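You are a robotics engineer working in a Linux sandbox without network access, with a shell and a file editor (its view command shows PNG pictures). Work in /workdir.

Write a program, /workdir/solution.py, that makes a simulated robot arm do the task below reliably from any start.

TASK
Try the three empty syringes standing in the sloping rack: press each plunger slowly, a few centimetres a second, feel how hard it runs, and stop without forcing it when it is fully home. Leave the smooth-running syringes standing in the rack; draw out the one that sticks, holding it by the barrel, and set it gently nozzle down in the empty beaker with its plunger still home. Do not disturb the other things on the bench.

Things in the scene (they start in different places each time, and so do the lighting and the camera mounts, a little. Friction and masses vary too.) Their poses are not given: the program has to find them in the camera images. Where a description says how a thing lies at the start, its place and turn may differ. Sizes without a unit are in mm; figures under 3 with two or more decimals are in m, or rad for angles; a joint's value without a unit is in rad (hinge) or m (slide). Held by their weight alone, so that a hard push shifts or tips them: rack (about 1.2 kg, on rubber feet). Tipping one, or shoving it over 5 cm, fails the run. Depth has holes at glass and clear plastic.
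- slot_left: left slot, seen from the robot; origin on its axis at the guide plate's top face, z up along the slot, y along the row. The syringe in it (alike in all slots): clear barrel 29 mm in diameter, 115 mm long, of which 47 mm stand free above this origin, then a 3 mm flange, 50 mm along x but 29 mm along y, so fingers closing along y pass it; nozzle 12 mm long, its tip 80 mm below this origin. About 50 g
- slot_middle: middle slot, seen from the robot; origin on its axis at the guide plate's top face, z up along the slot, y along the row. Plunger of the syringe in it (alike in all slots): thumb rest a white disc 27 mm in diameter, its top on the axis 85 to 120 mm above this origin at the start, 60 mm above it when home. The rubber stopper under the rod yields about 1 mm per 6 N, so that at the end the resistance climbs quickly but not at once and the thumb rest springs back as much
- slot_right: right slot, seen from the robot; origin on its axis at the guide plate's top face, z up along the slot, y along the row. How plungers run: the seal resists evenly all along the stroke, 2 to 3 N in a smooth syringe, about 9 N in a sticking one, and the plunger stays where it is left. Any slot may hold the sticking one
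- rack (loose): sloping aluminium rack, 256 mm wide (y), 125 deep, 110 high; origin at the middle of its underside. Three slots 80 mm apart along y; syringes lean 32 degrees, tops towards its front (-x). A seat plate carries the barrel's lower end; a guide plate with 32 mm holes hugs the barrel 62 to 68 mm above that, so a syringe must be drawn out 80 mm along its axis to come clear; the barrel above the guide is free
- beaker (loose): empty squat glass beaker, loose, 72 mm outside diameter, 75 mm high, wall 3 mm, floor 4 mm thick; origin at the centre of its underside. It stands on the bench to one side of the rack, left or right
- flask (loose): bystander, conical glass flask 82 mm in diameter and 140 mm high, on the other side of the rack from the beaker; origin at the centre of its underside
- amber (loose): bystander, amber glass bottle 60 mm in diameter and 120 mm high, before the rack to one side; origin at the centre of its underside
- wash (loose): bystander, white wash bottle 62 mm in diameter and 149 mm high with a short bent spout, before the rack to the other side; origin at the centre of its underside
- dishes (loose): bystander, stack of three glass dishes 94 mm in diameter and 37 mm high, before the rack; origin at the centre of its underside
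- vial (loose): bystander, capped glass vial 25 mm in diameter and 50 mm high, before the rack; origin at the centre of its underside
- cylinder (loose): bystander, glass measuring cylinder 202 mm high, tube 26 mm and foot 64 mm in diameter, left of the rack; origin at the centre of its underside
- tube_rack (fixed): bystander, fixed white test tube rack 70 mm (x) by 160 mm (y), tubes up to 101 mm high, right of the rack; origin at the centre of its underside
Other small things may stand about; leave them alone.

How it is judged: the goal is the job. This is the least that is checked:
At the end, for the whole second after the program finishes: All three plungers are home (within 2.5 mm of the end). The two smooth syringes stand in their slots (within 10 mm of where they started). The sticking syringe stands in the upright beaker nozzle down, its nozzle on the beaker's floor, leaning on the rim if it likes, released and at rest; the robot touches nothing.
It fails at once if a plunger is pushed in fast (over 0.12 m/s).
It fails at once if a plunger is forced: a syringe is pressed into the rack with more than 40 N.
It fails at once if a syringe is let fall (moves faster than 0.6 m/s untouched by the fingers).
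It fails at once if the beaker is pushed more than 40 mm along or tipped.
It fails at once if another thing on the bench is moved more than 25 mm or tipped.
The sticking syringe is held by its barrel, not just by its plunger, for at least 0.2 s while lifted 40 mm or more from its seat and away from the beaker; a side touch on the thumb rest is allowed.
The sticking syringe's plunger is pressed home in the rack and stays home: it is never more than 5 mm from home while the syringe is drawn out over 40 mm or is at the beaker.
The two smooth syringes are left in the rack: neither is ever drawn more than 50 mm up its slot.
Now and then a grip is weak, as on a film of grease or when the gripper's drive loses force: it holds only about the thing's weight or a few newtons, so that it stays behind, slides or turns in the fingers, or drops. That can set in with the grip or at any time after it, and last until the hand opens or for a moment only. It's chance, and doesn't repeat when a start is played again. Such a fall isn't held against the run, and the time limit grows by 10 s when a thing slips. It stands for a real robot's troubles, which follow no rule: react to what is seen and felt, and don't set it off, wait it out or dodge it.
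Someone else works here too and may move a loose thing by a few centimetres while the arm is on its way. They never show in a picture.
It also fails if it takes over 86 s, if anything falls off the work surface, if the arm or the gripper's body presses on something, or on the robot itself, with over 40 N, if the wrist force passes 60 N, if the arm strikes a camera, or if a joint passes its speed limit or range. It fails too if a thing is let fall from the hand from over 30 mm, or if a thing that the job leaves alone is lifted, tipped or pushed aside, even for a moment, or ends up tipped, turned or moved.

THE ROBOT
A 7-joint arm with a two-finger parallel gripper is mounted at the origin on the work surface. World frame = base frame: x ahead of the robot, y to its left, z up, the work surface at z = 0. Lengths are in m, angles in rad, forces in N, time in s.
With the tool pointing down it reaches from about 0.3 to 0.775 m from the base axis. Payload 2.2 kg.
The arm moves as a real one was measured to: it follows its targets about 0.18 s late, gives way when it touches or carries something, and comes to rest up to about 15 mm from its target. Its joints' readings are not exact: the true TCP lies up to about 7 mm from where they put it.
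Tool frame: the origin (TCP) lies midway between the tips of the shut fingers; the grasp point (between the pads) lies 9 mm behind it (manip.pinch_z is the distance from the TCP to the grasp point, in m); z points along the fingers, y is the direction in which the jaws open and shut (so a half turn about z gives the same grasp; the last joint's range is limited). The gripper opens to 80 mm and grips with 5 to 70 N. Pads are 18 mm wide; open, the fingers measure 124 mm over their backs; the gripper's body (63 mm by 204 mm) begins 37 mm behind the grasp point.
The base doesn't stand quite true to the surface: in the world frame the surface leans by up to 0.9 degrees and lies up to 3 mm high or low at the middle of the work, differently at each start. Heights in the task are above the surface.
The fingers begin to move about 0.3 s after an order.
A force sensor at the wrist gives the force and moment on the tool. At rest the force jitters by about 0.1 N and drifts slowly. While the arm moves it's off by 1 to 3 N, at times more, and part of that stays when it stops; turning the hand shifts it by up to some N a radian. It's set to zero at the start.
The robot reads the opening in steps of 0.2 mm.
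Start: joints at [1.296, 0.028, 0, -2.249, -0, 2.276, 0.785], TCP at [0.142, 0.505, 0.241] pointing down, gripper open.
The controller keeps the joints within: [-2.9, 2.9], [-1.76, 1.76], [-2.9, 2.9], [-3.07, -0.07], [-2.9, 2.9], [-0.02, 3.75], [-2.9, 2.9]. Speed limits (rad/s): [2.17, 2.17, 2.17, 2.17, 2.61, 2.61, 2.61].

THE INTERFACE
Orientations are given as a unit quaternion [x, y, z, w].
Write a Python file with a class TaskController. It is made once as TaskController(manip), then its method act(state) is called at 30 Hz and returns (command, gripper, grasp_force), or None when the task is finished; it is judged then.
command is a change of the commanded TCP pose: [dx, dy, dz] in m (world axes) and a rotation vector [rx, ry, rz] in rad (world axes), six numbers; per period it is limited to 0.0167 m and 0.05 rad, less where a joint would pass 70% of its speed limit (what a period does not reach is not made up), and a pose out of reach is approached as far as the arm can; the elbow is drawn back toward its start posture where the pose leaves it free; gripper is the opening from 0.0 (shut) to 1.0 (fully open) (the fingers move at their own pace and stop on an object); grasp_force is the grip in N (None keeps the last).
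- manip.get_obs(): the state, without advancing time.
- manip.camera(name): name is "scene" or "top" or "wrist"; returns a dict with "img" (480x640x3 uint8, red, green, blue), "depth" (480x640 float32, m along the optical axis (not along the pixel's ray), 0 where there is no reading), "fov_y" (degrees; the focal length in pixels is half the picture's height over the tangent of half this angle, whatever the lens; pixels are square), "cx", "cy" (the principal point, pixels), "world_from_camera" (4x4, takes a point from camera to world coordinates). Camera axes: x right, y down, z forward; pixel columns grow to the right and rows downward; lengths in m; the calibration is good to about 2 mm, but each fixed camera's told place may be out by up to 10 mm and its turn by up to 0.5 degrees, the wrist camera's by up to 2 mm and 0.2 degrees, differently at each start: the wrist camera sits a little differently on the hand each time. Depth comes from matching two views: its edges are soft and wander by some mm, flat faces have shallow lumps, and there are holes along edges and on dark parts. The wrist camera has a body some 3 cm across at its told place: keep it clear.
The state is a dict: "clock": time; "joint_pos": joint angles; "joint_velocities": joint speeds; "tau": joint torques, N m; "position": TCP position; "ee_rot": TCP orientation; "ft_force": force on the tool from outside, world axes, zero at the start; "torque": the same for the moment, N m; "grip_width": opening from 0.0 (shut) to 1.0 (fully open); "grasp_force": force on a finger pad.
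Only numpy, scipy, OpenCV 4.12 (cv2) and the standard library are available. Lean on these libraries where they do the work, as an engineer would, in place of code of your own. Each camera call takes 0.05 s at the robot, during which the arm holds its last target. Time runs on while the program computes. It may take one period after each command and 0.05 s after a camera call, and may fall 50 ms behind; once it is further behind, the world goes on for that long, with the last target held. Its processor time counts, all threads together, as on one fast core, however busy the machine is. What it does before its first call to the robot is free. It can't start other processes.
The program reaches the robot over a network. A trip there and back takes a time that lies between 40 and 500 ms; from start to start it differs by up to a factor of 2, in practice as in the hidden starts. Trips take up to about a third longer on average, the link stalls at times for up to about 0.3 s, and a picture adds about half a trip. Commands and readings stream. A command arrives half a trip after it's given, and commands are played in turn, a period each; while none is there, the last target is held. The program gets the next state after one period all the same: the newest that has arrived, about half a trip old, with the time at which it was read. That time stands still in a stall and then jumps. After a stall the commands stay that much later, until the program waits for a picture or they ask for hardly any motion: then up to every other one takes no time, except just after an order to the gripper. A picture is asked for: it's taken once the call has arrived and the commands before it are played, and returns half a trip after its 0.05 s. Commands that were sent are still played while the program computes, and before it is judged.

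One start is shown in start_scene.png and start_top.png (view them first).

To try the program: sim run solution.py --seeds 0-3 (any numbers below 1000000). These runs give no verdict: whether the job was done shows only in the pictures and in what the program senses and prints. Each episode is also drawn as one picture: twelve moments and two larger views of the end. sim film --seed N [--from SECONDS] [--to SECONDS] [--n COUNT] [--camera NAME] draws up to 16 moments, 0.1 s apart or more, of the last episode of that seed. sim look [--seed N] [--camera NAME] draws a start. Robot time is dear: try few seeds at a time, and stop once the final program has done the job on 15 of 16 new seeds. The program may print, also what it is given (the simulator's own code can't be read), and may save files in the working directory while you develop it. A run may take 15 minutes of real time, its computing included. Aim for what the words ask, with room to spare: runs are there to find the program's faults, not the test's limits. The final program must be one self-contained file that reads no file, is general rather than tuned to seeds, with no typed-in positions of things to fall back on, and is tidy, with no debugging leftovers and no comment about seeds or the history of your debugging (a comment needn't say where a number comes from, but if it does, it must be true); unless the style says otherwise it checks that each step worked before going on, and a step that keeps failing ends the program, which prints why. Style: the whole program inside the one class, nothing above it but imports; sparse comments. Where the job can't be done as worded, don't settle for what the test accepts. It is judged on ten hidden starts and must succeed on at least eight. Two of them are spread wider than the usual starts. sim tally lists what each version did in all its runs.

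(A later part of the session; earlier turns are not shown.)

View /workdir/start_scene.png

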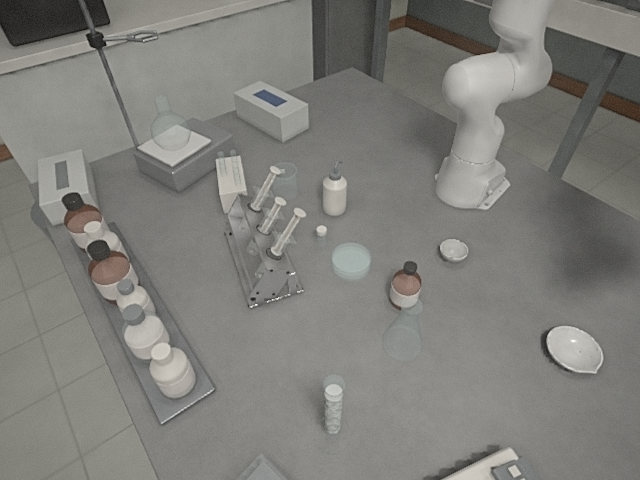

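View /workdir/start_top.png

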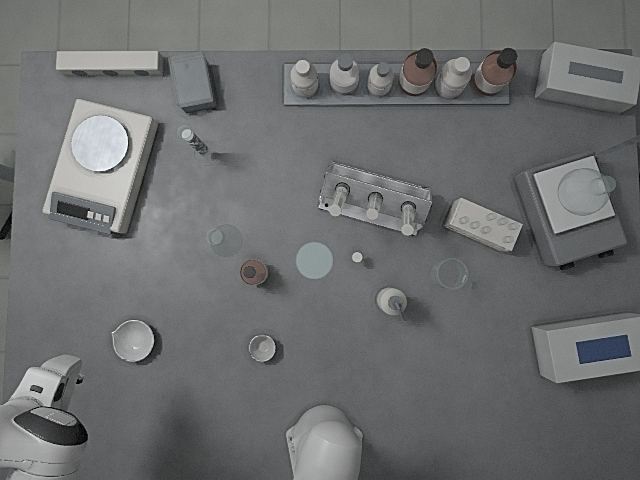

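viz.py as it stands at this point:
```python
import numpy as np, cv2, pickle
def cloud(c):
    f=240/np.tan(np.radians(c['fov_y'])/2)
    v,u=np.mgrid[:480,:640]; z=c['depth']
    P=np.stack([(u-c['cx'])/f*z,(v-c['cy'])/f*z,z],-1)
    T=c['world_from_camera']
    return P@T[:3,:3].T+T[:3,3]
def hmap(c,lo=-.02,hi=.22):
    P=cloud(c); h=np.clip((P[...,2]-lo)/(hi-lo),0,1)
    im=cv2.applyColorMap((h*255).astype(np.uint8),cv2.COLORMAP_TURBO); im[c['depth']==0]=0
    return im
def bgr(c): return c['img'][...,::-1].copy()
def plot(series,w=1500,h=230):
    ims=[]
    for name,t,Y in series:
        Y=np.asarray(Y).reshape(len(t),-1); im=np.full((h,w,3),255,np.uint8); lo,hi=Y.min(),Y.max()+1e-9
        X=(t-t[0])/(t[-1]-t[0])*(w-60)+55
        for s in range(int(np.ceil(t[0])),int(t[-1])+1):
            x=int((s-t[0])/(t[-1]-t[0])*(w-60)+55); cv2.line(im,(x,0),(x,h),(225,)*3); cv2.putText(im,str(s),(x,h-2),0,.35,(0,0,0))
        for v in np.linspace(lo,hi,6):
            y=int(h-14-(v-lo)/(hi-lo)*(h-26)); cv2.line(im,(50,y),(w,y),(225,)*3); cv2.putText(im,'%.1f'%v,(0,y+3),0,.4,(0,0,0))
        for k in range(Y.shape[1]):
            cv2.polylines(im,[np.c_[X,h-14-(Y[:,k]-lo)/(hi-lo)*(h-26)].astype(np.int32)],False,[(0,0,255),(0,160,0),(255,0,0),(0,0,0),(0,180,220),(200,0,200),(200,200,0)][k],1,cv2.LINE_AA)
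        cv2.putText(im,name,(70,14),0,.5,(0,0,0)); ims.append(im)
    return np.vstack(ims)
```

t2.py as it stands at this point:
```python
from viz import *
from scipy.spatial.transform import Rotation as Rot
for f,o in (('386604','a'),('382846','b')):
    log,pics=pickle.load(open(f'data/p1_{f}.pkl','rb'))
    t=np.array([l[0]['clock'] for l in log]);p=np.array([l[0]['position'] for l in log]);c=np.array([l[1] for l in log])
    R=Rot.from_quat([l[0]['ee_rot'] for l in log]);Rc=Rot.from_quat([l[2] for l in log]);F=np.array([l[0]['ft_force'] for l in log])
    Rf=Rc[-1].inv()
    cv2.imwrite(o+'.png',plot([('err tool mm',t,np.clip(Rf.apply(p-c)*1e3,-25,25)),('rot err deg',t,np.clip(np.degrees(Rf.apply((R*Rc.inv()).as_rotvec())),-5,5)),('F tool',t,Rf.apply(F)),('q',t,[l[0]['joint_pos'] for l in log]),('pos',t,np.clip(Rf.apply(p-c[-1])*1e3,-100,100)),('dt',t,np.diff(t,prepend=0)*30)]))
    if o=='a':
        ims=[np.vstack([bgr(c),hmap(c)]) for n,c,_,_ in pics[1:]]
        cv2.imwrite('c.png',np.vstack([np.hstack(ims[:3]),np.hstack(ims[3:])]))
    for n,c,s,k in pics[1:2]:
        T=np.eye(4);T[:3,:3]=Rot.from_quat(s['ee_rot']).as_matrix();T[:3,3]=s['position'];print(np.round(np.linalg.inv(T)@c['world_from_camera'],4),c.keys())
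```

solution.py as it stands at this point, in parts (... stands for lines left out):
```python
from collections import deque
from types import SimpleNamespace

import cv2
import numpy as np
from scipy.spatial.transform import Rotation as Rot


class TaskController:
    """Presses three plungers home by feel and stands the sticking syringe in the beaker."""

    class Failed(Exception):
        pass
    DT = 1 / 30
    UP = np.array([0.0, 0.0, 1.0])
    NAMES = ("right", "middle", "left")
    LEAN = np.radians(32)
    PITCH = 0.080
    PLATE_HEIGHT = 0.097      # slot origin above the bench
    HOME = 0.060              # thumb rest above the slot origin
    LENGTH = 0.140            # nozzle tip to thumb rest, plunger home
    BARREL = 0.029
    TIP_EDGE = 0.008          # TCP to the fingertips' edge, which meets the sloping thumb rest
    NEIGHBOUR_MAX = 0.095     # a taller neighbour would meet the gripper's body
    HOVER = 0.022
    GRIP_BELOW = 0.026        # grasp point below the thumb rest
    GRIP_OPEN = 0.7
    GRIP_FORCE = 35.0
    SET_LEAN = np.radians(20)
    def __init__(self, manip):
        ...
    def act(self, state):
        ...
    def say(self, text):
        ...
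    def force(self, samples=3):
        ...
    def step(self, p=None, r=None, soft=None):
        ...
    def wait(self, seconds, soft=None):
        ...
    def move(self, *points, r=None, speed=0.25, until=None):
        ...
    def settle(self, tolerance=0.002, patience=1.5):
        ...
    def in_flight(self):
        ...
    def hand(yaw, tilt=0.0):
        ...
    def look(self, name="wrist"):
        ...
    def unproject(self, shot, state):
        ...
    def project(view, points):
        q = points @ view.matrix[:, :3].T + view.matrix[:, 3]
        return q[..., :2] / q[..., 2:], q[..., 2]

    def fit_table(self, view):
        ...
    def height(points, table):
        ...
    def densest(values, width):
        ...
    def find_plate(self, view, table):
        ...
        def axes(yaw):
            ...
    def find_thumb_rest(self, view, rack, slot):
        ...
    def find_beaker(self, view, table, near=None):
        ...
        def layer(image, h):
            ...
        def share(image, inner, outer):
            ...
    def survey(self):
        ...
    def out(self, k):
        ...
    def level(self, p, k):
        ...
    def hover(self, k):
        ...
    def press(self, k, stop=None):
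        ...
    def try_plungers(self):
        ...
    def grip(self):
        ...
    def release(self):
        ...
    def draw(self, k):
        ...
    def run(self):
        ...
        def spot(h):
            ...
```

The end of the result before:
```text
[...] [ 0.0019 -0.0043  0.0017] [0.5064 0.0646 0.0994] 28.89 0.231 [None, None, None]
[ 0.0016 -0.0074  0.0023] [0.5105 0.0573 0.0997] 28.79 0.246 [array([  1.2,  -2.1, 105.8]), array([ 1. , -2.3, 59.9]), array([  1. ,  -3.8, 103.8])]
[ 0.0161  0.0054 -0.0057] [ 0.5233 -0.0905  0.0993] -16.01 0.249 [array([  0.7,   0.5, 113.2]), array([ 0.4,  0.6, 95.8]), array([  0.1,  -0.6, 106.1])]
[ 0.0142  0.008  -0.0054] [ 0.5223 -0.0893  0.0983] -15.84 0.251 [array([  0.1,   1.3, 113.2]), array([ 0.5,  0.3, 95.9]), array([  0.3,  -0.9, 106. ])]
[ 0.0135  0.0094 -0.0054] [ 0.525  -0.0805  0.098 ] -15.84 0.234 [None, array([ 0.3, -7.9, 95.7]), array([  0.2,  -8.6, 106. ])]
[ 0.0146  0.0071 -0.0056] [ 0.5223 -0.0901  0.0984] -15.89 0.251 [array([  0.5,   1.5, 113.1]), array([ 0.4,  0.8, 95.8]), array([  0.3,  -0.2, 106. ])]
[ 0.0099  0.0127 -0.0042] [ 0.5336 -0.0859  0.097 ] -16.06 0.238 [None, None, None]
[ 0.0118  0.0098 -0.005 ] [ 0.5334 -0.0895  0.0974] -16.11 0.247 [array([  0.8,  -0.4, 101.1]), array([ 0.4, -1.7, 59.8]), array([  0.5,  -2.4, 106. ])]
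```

```bash
cd /workdir; cat > wrap.txt <<'E'


import pickle
Base = TaskController
class TaskController(Base):
    def __init__(s, manip):
        Base.__init__(s, manip); s._log=[]; s._pics=[]; s._cmd=np.zeros(6)
    def unproject(s, shot, state):
        s._pics.append((shot, state, len(s._log))); return Base.unproject(s, shot, state)
    def act(s, st):
        try:
            out = Base.act(s, st)
        except Exception:
            import traceback; print(traceback.format_exc()); out=None
        if out is None:
            key='%06d'%int(s._pics[0][0]['world_from_camera'][0,3]*1e6)
            print('log', key, 'lag %.2f'%s.lag)
            pickle.dump((s._log,s._pics),open('data/r_%s.pkl'%key,'wb'))
        else:
            s._cmd=s._cmd+out[0]
            s._log.append((st,s.ref_p.copy(),s.ref_r.as_quat(),s._cmd.copy(),s.lag,out[1]))
        return out
E
cat > go.sh <<'E'
cat solution.py wrap.txt $2 > dev.py; sim run dev.py --seeds $1
E
cat > show.py <<'E'
import sys
from viz import *
from scipy.spatial.transform import Rotation as Rot
log,pics=pickle.load(open(f'data/r_{sys.argv[1]}.pkl','rb'))
t=np.array([l[0]['clock'] for l in log]);p=np.array([l[0]['position'] for l in log]);c=np.array([l[1] for l in log])
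lag=log[-1][4]; cd=np.stack([np.interp(t-lag,t,c[:,i]) for i in range(3)],1)
R=Rot.from_quat([l[0]['ee_rot'] for l in log]);Rc=Rot.from_quat([l[2] for l in log]);F=np.array([l[0]['ft_force'] for l in log])
i=np.searchsorted(t,8); S=(Rc[i]*Rot.from_euler('x',np.pi)*Rot.from_euler('y',-32,degrees=True)).inv()
a,b=(float(sys.argv[2]),float(sys.argv[3])) if len(sys.argv)>3 else (0,999); m=(t>a)&(t<b)
ser=[('err slot mm',np.clip(S.apply(p-cd)*1e3,-12,12)),('rot err deg',np.clip(np.degrees(S.apply((R*Rc.inv()).as_rotvec())),-3,3)),('F slot',S.apply(F)),('q',np.array([l[0]['joint_pos'] for l in log])),('pos',np.clip(S.apply(p-p[i])*1e3,-200,200)),('grip',np.array([[l[0]['grip_width']*80,l[0]['grasp_force']] for l in log]))]
cv2.imwrite('a.png',plot([(n,t[m],y[m]) for n,y in ser],w=1800))
ps=[x for x in pics if a<x[1]['clock']<b][-9:]
ims=[cv2.putText(np.vstack([bgr(s),hmap(s)]),'%.1f'%st['clock'],(10,30),0,1,(0,255,255),2) for s,st,_ in ps]
while len(ims)%5: ims.append(ims[0]*0)
cv2.imwrite('c.png',cv2.resize(np.vstack([np.hstack(ims[k:k+5]) for k in range(0,len(ims),5)]),None,fx=.62,fy=.62,interpolation=cv2.INTER_AREA))
E
sh go.sh 1-2
```

```text
seed 1: ran (44.99 s, 0.17 s of it while the program computed)
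  peaks (forces smoothed over 0.04 s; joint_speed as a share of its limit): {'wrist_N': 14.1, 'joint_speed': 0.34}
  printed:
    [  9.3 s] left: from 111 to 58 mm, runs at 8.9 N, ends at 14.0 N
    [ 16.0 s] right: from 113 to 59 mm, runs at 1.6 N, ends at 6.9 N
    [ 22.1 s] middle: from 94 to 59 mm, runs at 2.9 N, ends at 8.1 N
    [ 23.5 s] thumb rests at 59.9, 60.0, 59.7 mm
    [ 23.5 s] the left syringe sticks
    [ 28.6 s] grip True 0.028128198757763973 34.991101026535034
    [ 36.0 s] [0.547      0.276      0.00106991] [ 5.30000000e-01  2.94000000e-01 -2.71066255e-05] (0.6188136339187622, np.float32(0.9172869), np.float32(0.5969464))
    [ 41.5 s] down [ 0.00018851 -0.000563   -0.00010079]
    log 386604 lag 0.29
seed 2: ran (52.46 s, 0.14 s of it while the program computed)
  peaks (forces smoothed over 0.04 s; joint_speed as a share of its limit): {'wrist_N': 15.51, 'joint_speed': 0.31}
  printed:
    [  7.0 s] middle: from 96 to 94 mm, runs at 9.0 N, ends at 1.4 N
    [ 13.5 s] left: from 106 to 57 mm, runs at 9.2 N, ends at 14.5 N
    [ 20.9 s] right: from 113 to 59 mm, runs at 2.6 N, ends at 8.0 N
    [ 27.0 s] middle: from 87 to 59 mm, runs at 2.0 N, ends at 7.0 N
    [ 28.5 s] thumb rests at 59.8, 59.6, 59.7 mm
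    [ 28.5 s] the left syringe sticks
    [ 34.8 s] grip True 0.02861316770186335 4.9471355974674225
    [ 43.2 s] [0.361      0.285      0.00360428] [0.36       0.292      0.00420809] (0.6396411657333374, np.float32(0.95712227), np.float32(0.63496226))
    [ 48.8 s] down [0.00085249 0.00047286 0.00219328]
    log 382846 lag 0.33
seed 1 drawn, picture: /workdir/pics/film_10_1.png
seed 2 drawn, picture: /workdir/pics/film_10_2.png
2 run
```

```bash
cd /workdir; python3 show.py 382846; mv a.png b.png; mv c.png d.png; python3 show.py 386604
```

View /workdir/pics/film_10_1.png

View /workdir/a.png

View /workdir/b.png

View /workdir/c.png

View /workdir/d.png

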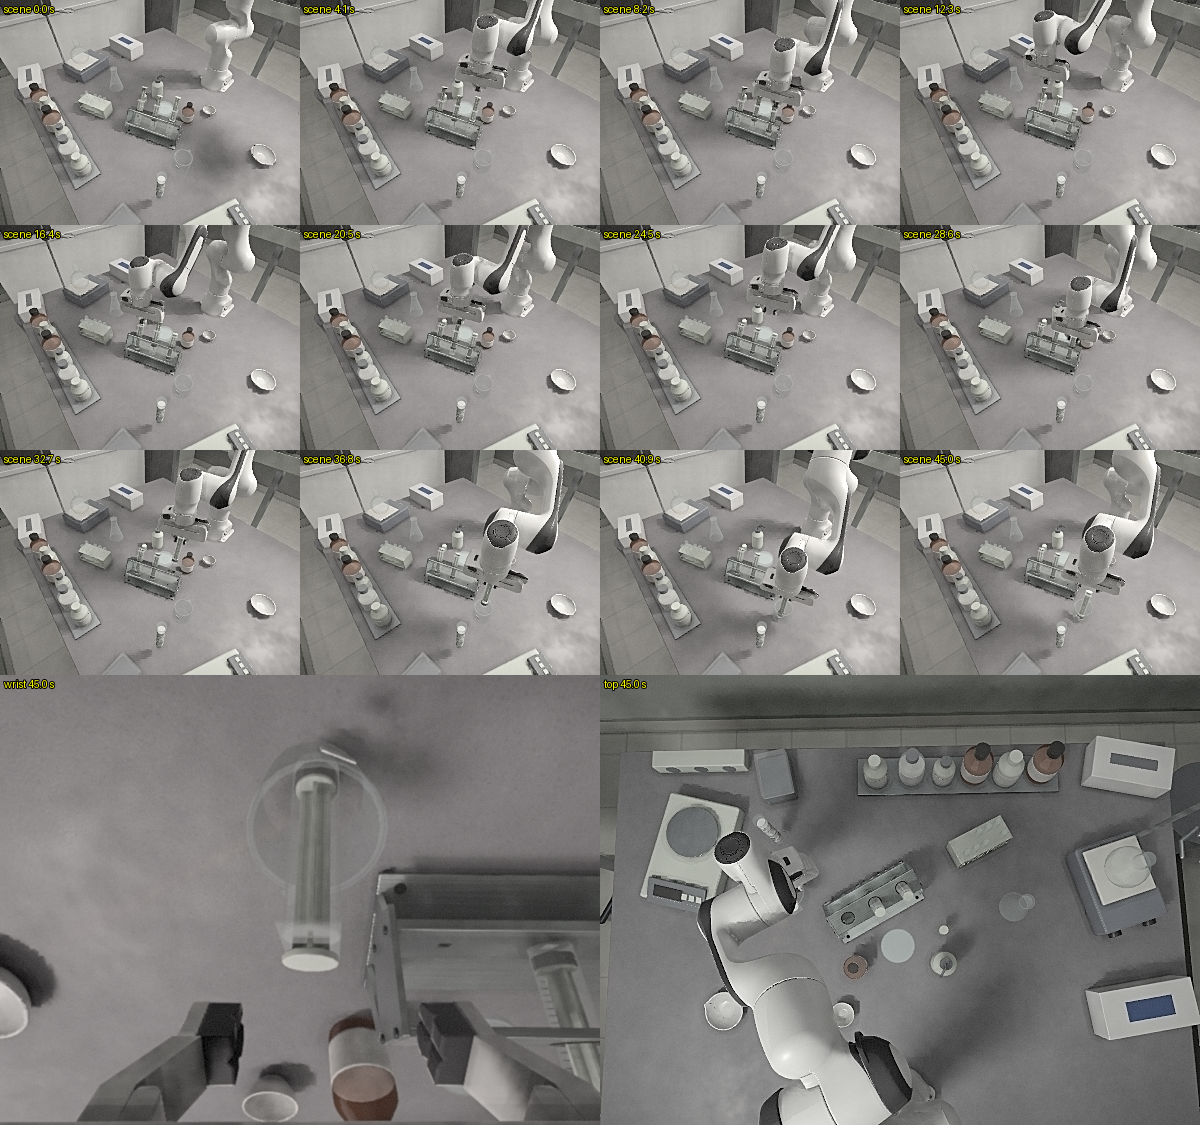

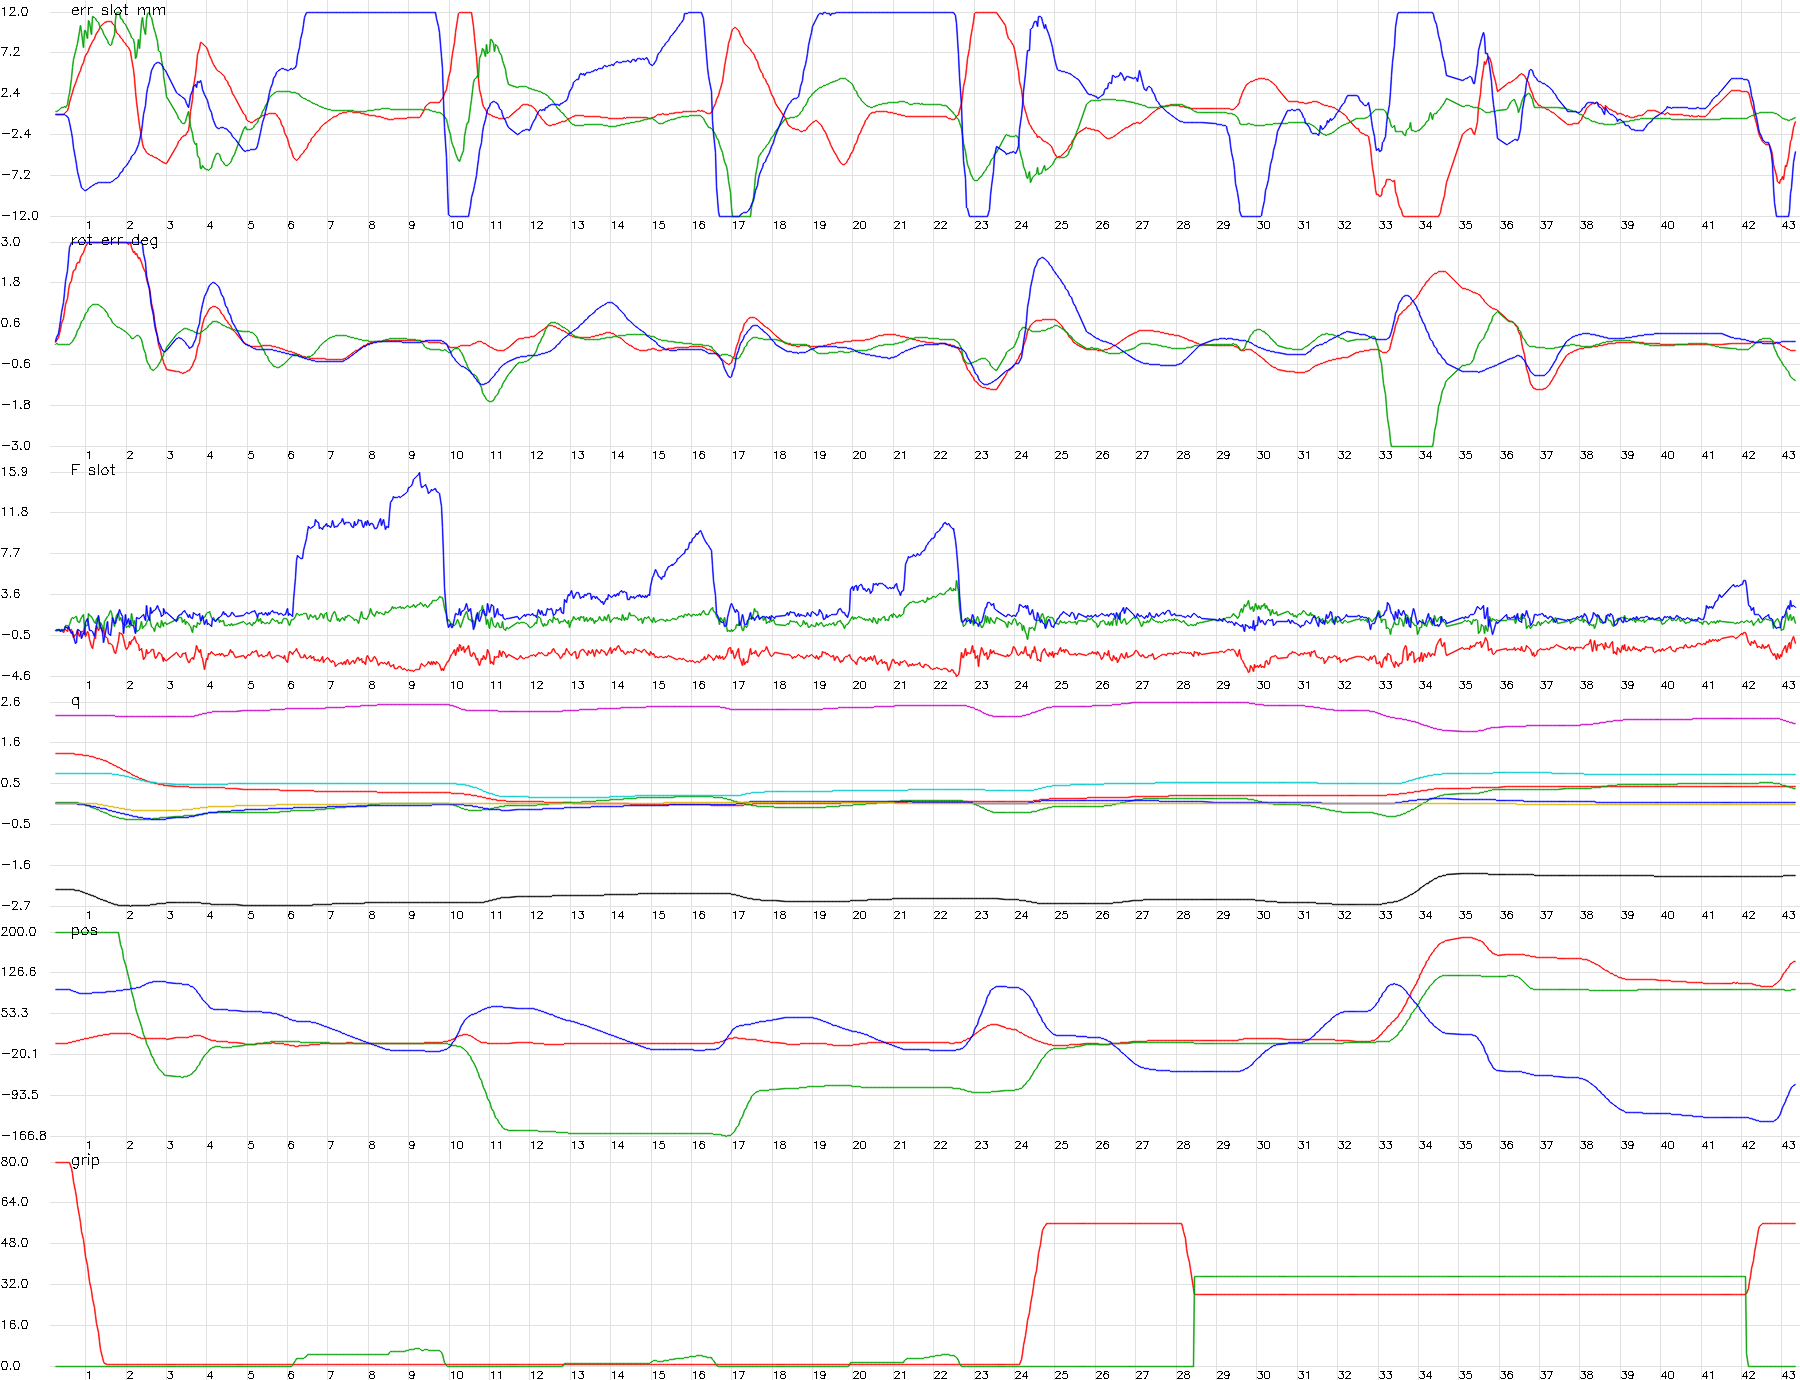

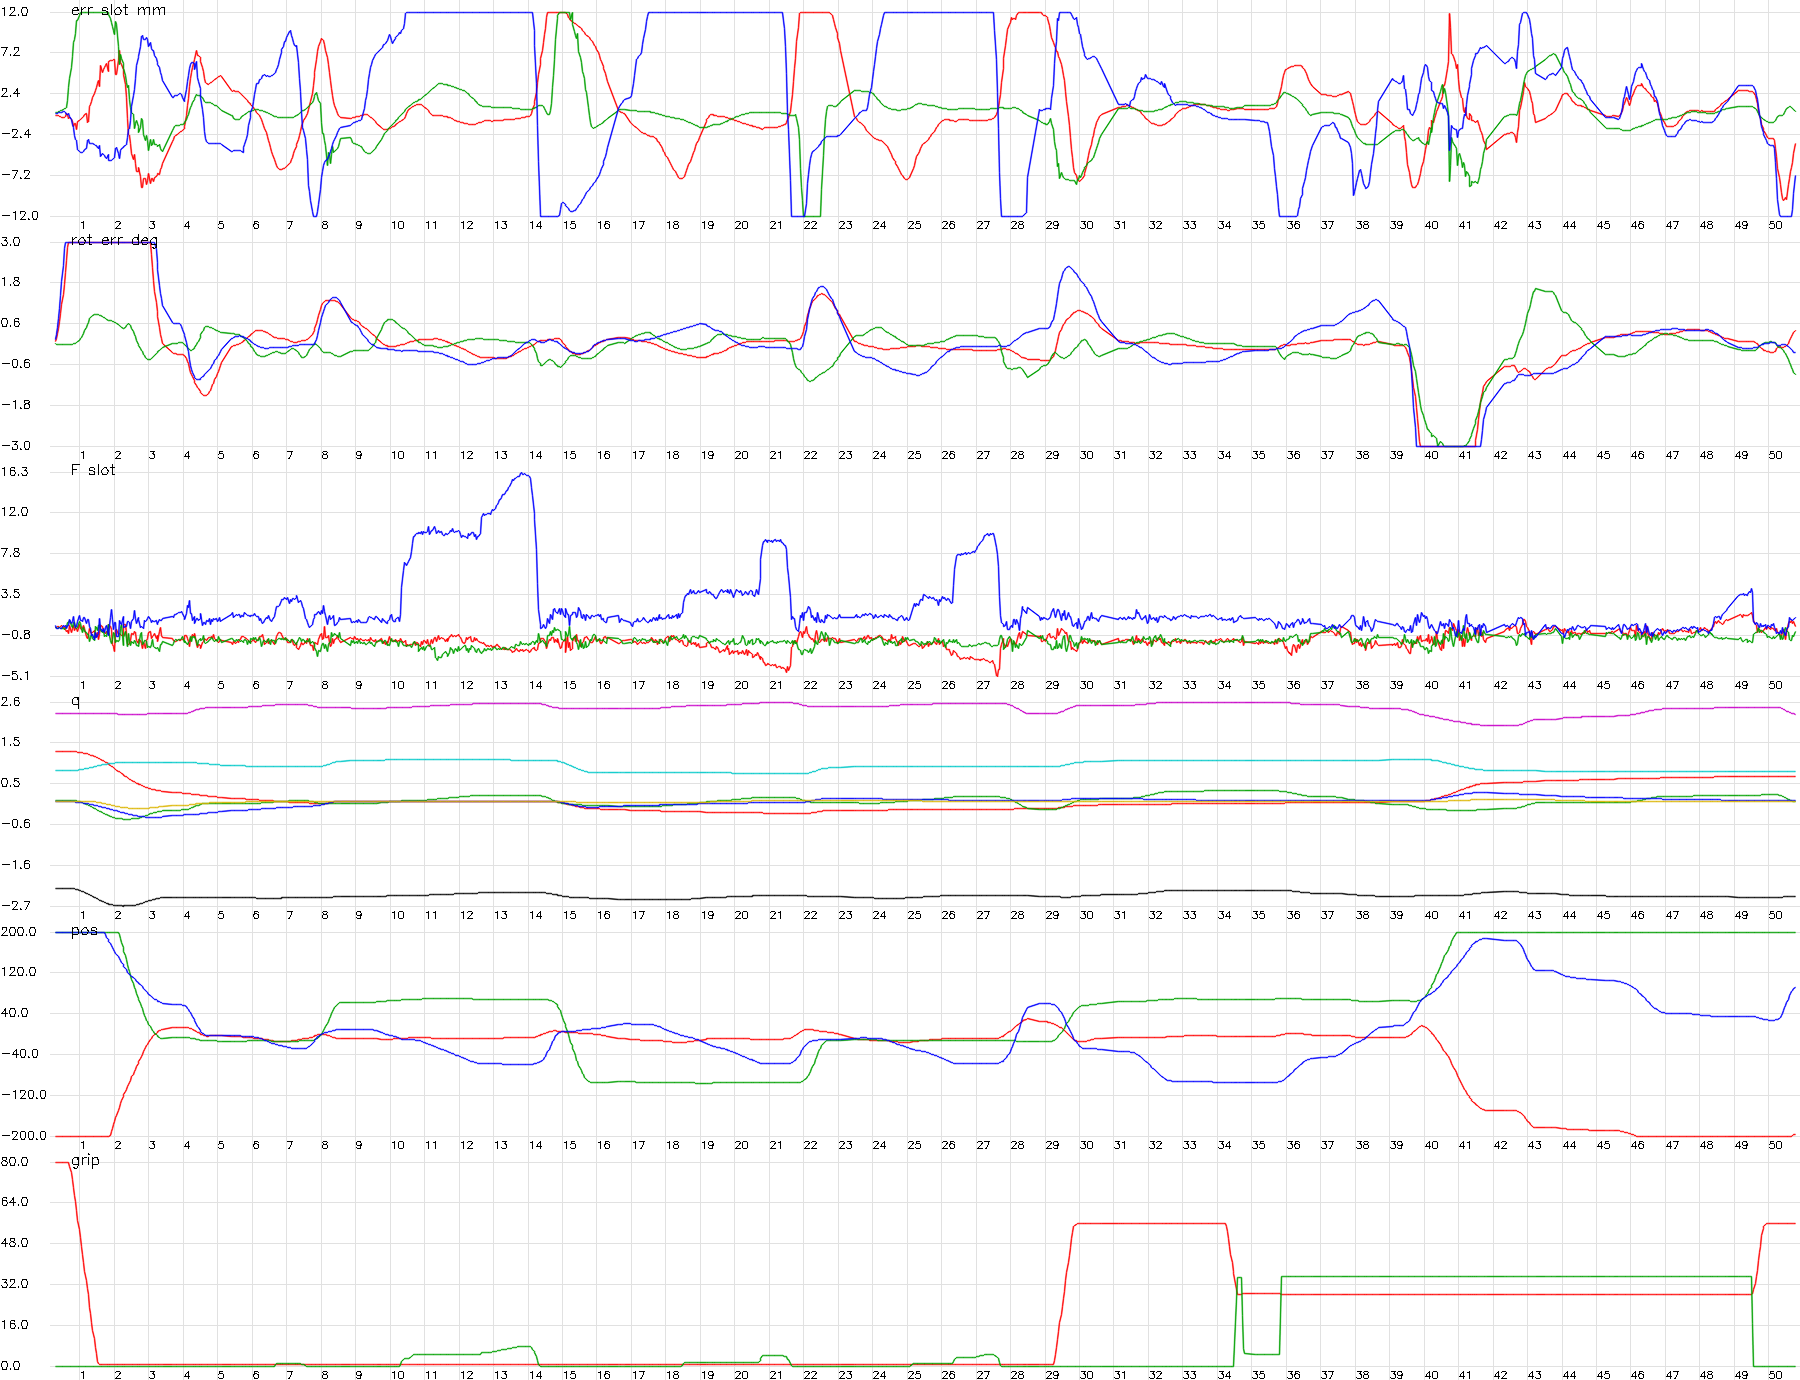

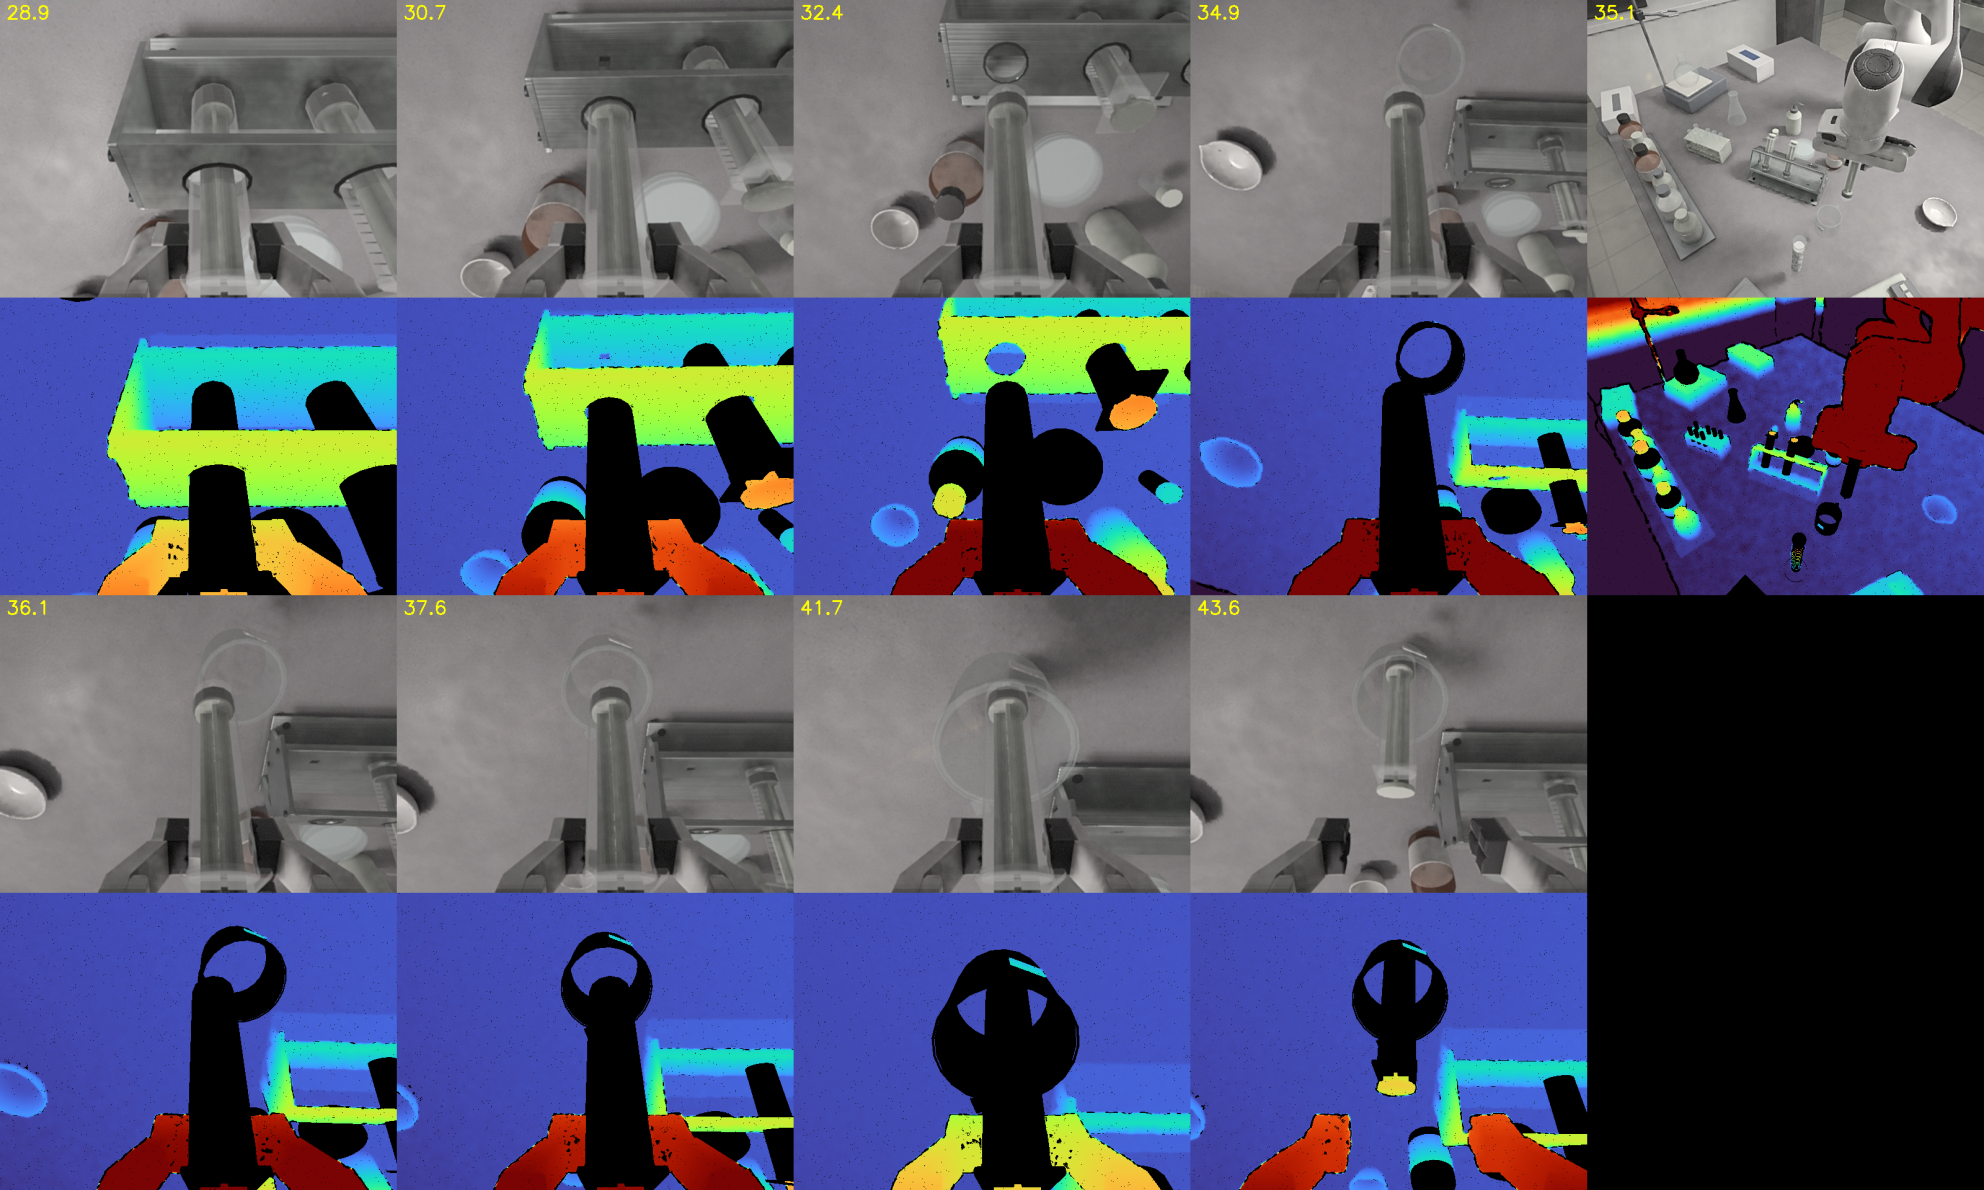

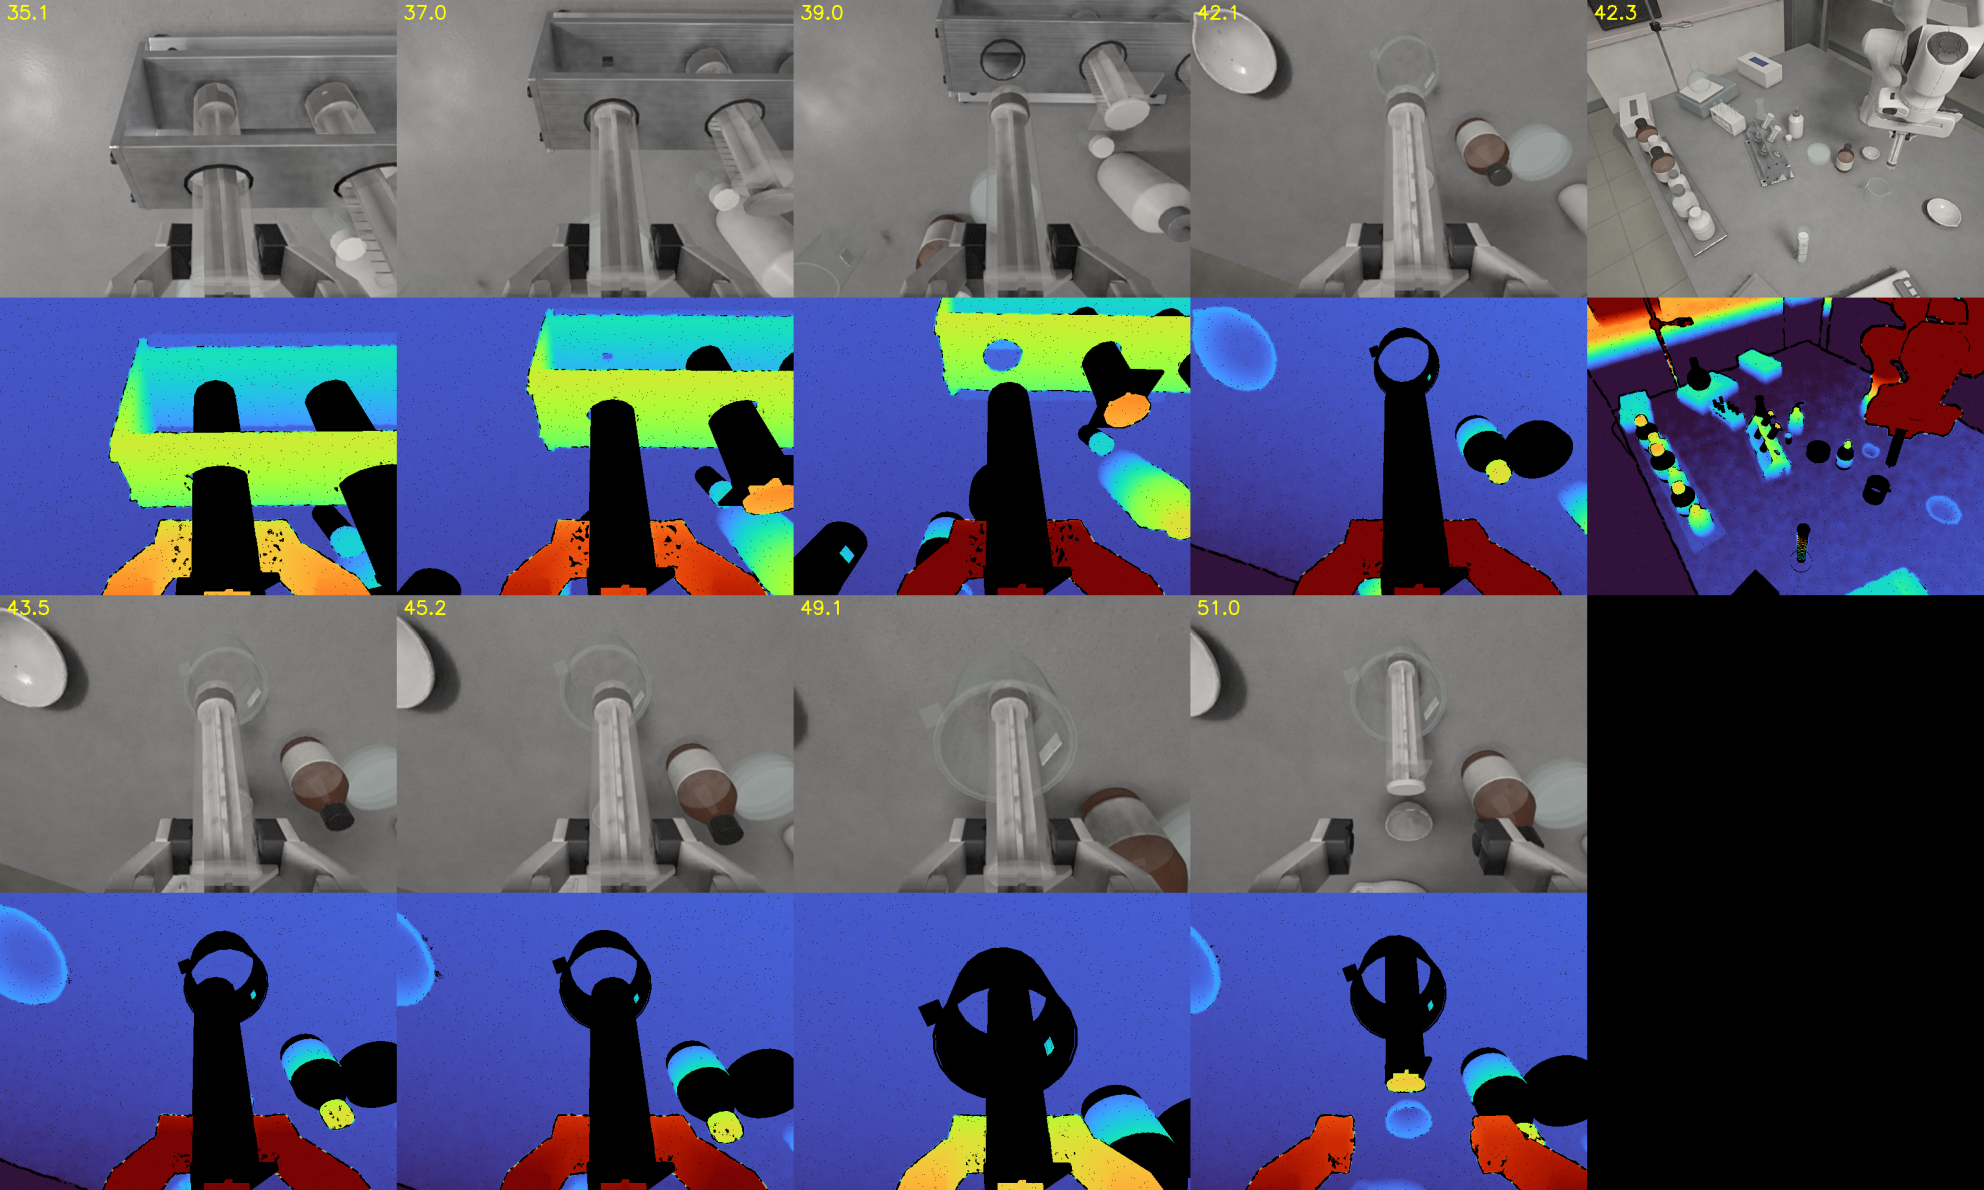

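```bash
cd /workdir; python3 - <<'E'
s=open('solution.py').read()
s=s.replace("import numpy as np\n","import numpy as np\nfrom scipy.optimize import minimize\n")
s=s.replace('''    # The job
''','''    def find_held(self, view):
        """The syringe's pose in the tool frame, fitted to the barrel's hole in the depth picture."""
        holes = cv2.medianBlur((view.depth == 0).astype(np.uint8), 5)
        outside = (cv2.distanceTransform(1 - holes, cv2.DIST_L2, 5)
                   - cv2.distanceTransform(holes, cv2.DIST_L2, 5))
        # Other glass may hide the outline, but nothing else can show inside it.
        misfit = cv2.GaussianBlur(np.where(outside > 0, np.minimum(outside, 16),
                                           np.minimum(-outside, 5)), (0, 0), 1.0)
        along = np.r_[np.tile(np.linspace(0, 0.08, 9), 2), np.zeros(7)][:, None] + self.NOZZLE
        around = np.radians(np.r_[[-84] * 9, [84] * 9, np.linspace(-60, 60, 7)])[:, None]
        to_world = view.r.as_matrix().T

        def pose(guess):
            angle, slide, x, y = (np.atleast_2d(guess) * [np.pi / 180, 1e-3, 1e-3, 1e-3]).T
            axis = np.stack([-np.sin(angle), 0 * angle, -np.cos(angle)], -1)
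            grasp = np.stack([x, y, 0 * x - self.manip.pinch_z], -1)
            return grasp - axis * (self.LENGTH - self.GRIP_BELOW + slide)[:, None], axis

        def cost(guess):
            tip, axis = pose(guess)
            tip, axis = (tip @ to_world + view.p)[:, None], (axis @ to_world)[:, None]
            side = np.cross(axis, view.eye - tip)
            side /= np.linalg.norm(side, axis=-1, keepdims=True)
            rim = np.cos(around) * np.cross(side, axis) + np.sin(around) * side
            pixels = self.project(view, tip + along * axis + rim * self.BARREL / 2).astype(np.float32)
            found = cv2.remap(misfit, pixels, None, cv2.INTER_LINEAR, borderValue=5)
            change = np.atleast_2d(guess) - [np.degrees(self.LEAN), 0, 0, 0]
            return found.mean(1) + abs(change) @ [0.01, 0.015, 0.06, 0.02]

        grid = np.mgrid[-24:57:2.0, -9:37:3.0, 0:1, -1.5:1.6:1.5].reshape(4, -1).T
        starts = grid[np.argsort(cost(grid))[:2]]
        best = min((minimize(lambda g: cost(g)[0], g, method="Nelder-Mead",
                             options=dict(initial_simplex=g + np.eye(5, 4, -1) * [1.5, 2, 1, 0.7],
                                          xatol=0.1, fatol=0.01, maxfev=90)) for g in starts),
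                   key=lambda fit: fit.fun)
        self.dbg = (best.x, best.fun)
        if best.fun > 4:
            return None
        tip, axis = pose(best.x)
        return SimpleNamespace(tip=tip[0], axis=axis[0], angle=np.radians(best.x[0]), slide=best.x[1] / 1e3)

    # The job
''')
s=s.replace("return q[..., :2] / q[..., 2:], q[..., 2]","return q[..., :2] / q[..., 2:]")
s=s.replace("    BARREL = 0.029\n","    NOZZLE = 0.012\n    BARREL = 0.029\n")
open('solution.py','w').write(s)
E
cat > t4.py <<'E'
from viz import *
import time,sys
from types import SimpleNamespace as N
from solution import TaskController as T
np.set_printoptions(precision=2,suppress=True)
c=T(N(pinch_z=.0088))
for f in sys.argv[1:]:
    log,pics=pickle.load(open(f'data/r_{f}.pkl','rb'))
    for sh,st,_ in pics:
        if sh['fov_y']<64 or st['grip_width']<.2: continue
        v=c.unproject(sh,st);t=time.time();c.find_held(v);print('%.1f'%st['clock'],'%.1f'%(st['grip_width']*80),c.dbg,round(time.time()-t,3))
    t=np.array([l[0]['clock'] for l in log]);p=np.array([l[0]['position'] for l in log]);g=np.array([l[0]['grasp_force'] for l in log]);w=np.array([l[0]['grip_width'] for l in log])
    v=np.linalg.norm(p[2:]-p[:-2],axis=1)/np.maximum(t[2:]-t[:-2],.03);m=(g[2:]>.5)&(w[2:]<.1);print('max press speed',v[m].max())
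E
python3 t4.py 386604 382846
```

```text
25.8 56.0 (array([31.25,  1.9 ,  2.95, -3.25]), np.float64(3.2938701834988304)) 0.026
28.9 28.1 (array([-11.96,   5.39,  -0.01,  -2.45]), np.float64(3.88360295853306)) 0.025
30.7 28.1 (array([ 28.04, -10.97,   0.03,  -0.02]), np.float64(2.375782839812499)) 0.023
32.4 28.1 (array([31.34, -2.14, -0.02,  0.25]), np.float64(2.210714366406807)) 0.021
34.9 28.1 (array([29.87, -1.16, -0.01, -0.77]), np.float64(2.038052736241246)) 0.025
36.1 28.1 (array([30.42, -1.37, -0.08, -0.17]), np.float64(1.873913260178363)) 0.021
37.6 28.1 (array([31.62, -3.97,  0.  , -0.24]), np.float64(2.33650881642741)) 0.022
41.7 28.1 (array([32.  , 29.36,  0.01, -0.02]), np.float64(3.4351174933445314)) 0.023
43.6 56.0 (array([33.64, 37.94,  0.05,  0.02]), np.float64(4.355945123247827)) 0.021
max press speed 0.030521785836320918
31.1 56.0 (array([26.18, 12.77, -0.01, -1.71]), np.float64(3.6367346923654873)) 0.022
35.1 28.6 (array([-11.72,  -0.03,  -0.01,   0.13]), np.float64(3.76120435089334)) 0.022
37.0 28.1 (array([ 27.  , -11.58,  -0.01,   1.37]), np.float64(2.012591874115226)) 0.023
39.0 28.1 (array([28.89,  3.07, -0.01,  1.93]), np.float64(1.9483005866896208)) 0.025
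42.1 28.1 (array([29.69,  0.24, -0.2 ,  0.85]), np.float64(2.3259201372305736)) 0.027
43.5 28.1 (array([30.45, -0.05, -1.74,  1.33]), np.float64(2.48988685827013)) 0.026
45.2 28.1 (array([29.49,  0.97, -0.05,  1.05]), np.float64(2.3463626318015405)) 0.024
49.1 28.1 (array([30.1 , -1.47, -0.02,  1.25]), np.float64(3.6829160868333934)) 0.02
51.0 56.0 (array([35.66, 30.73,  0.04,  1.8 ]), np.float64(4.203250004212934)) 0.021
max press speed 0.03672637294957886
```

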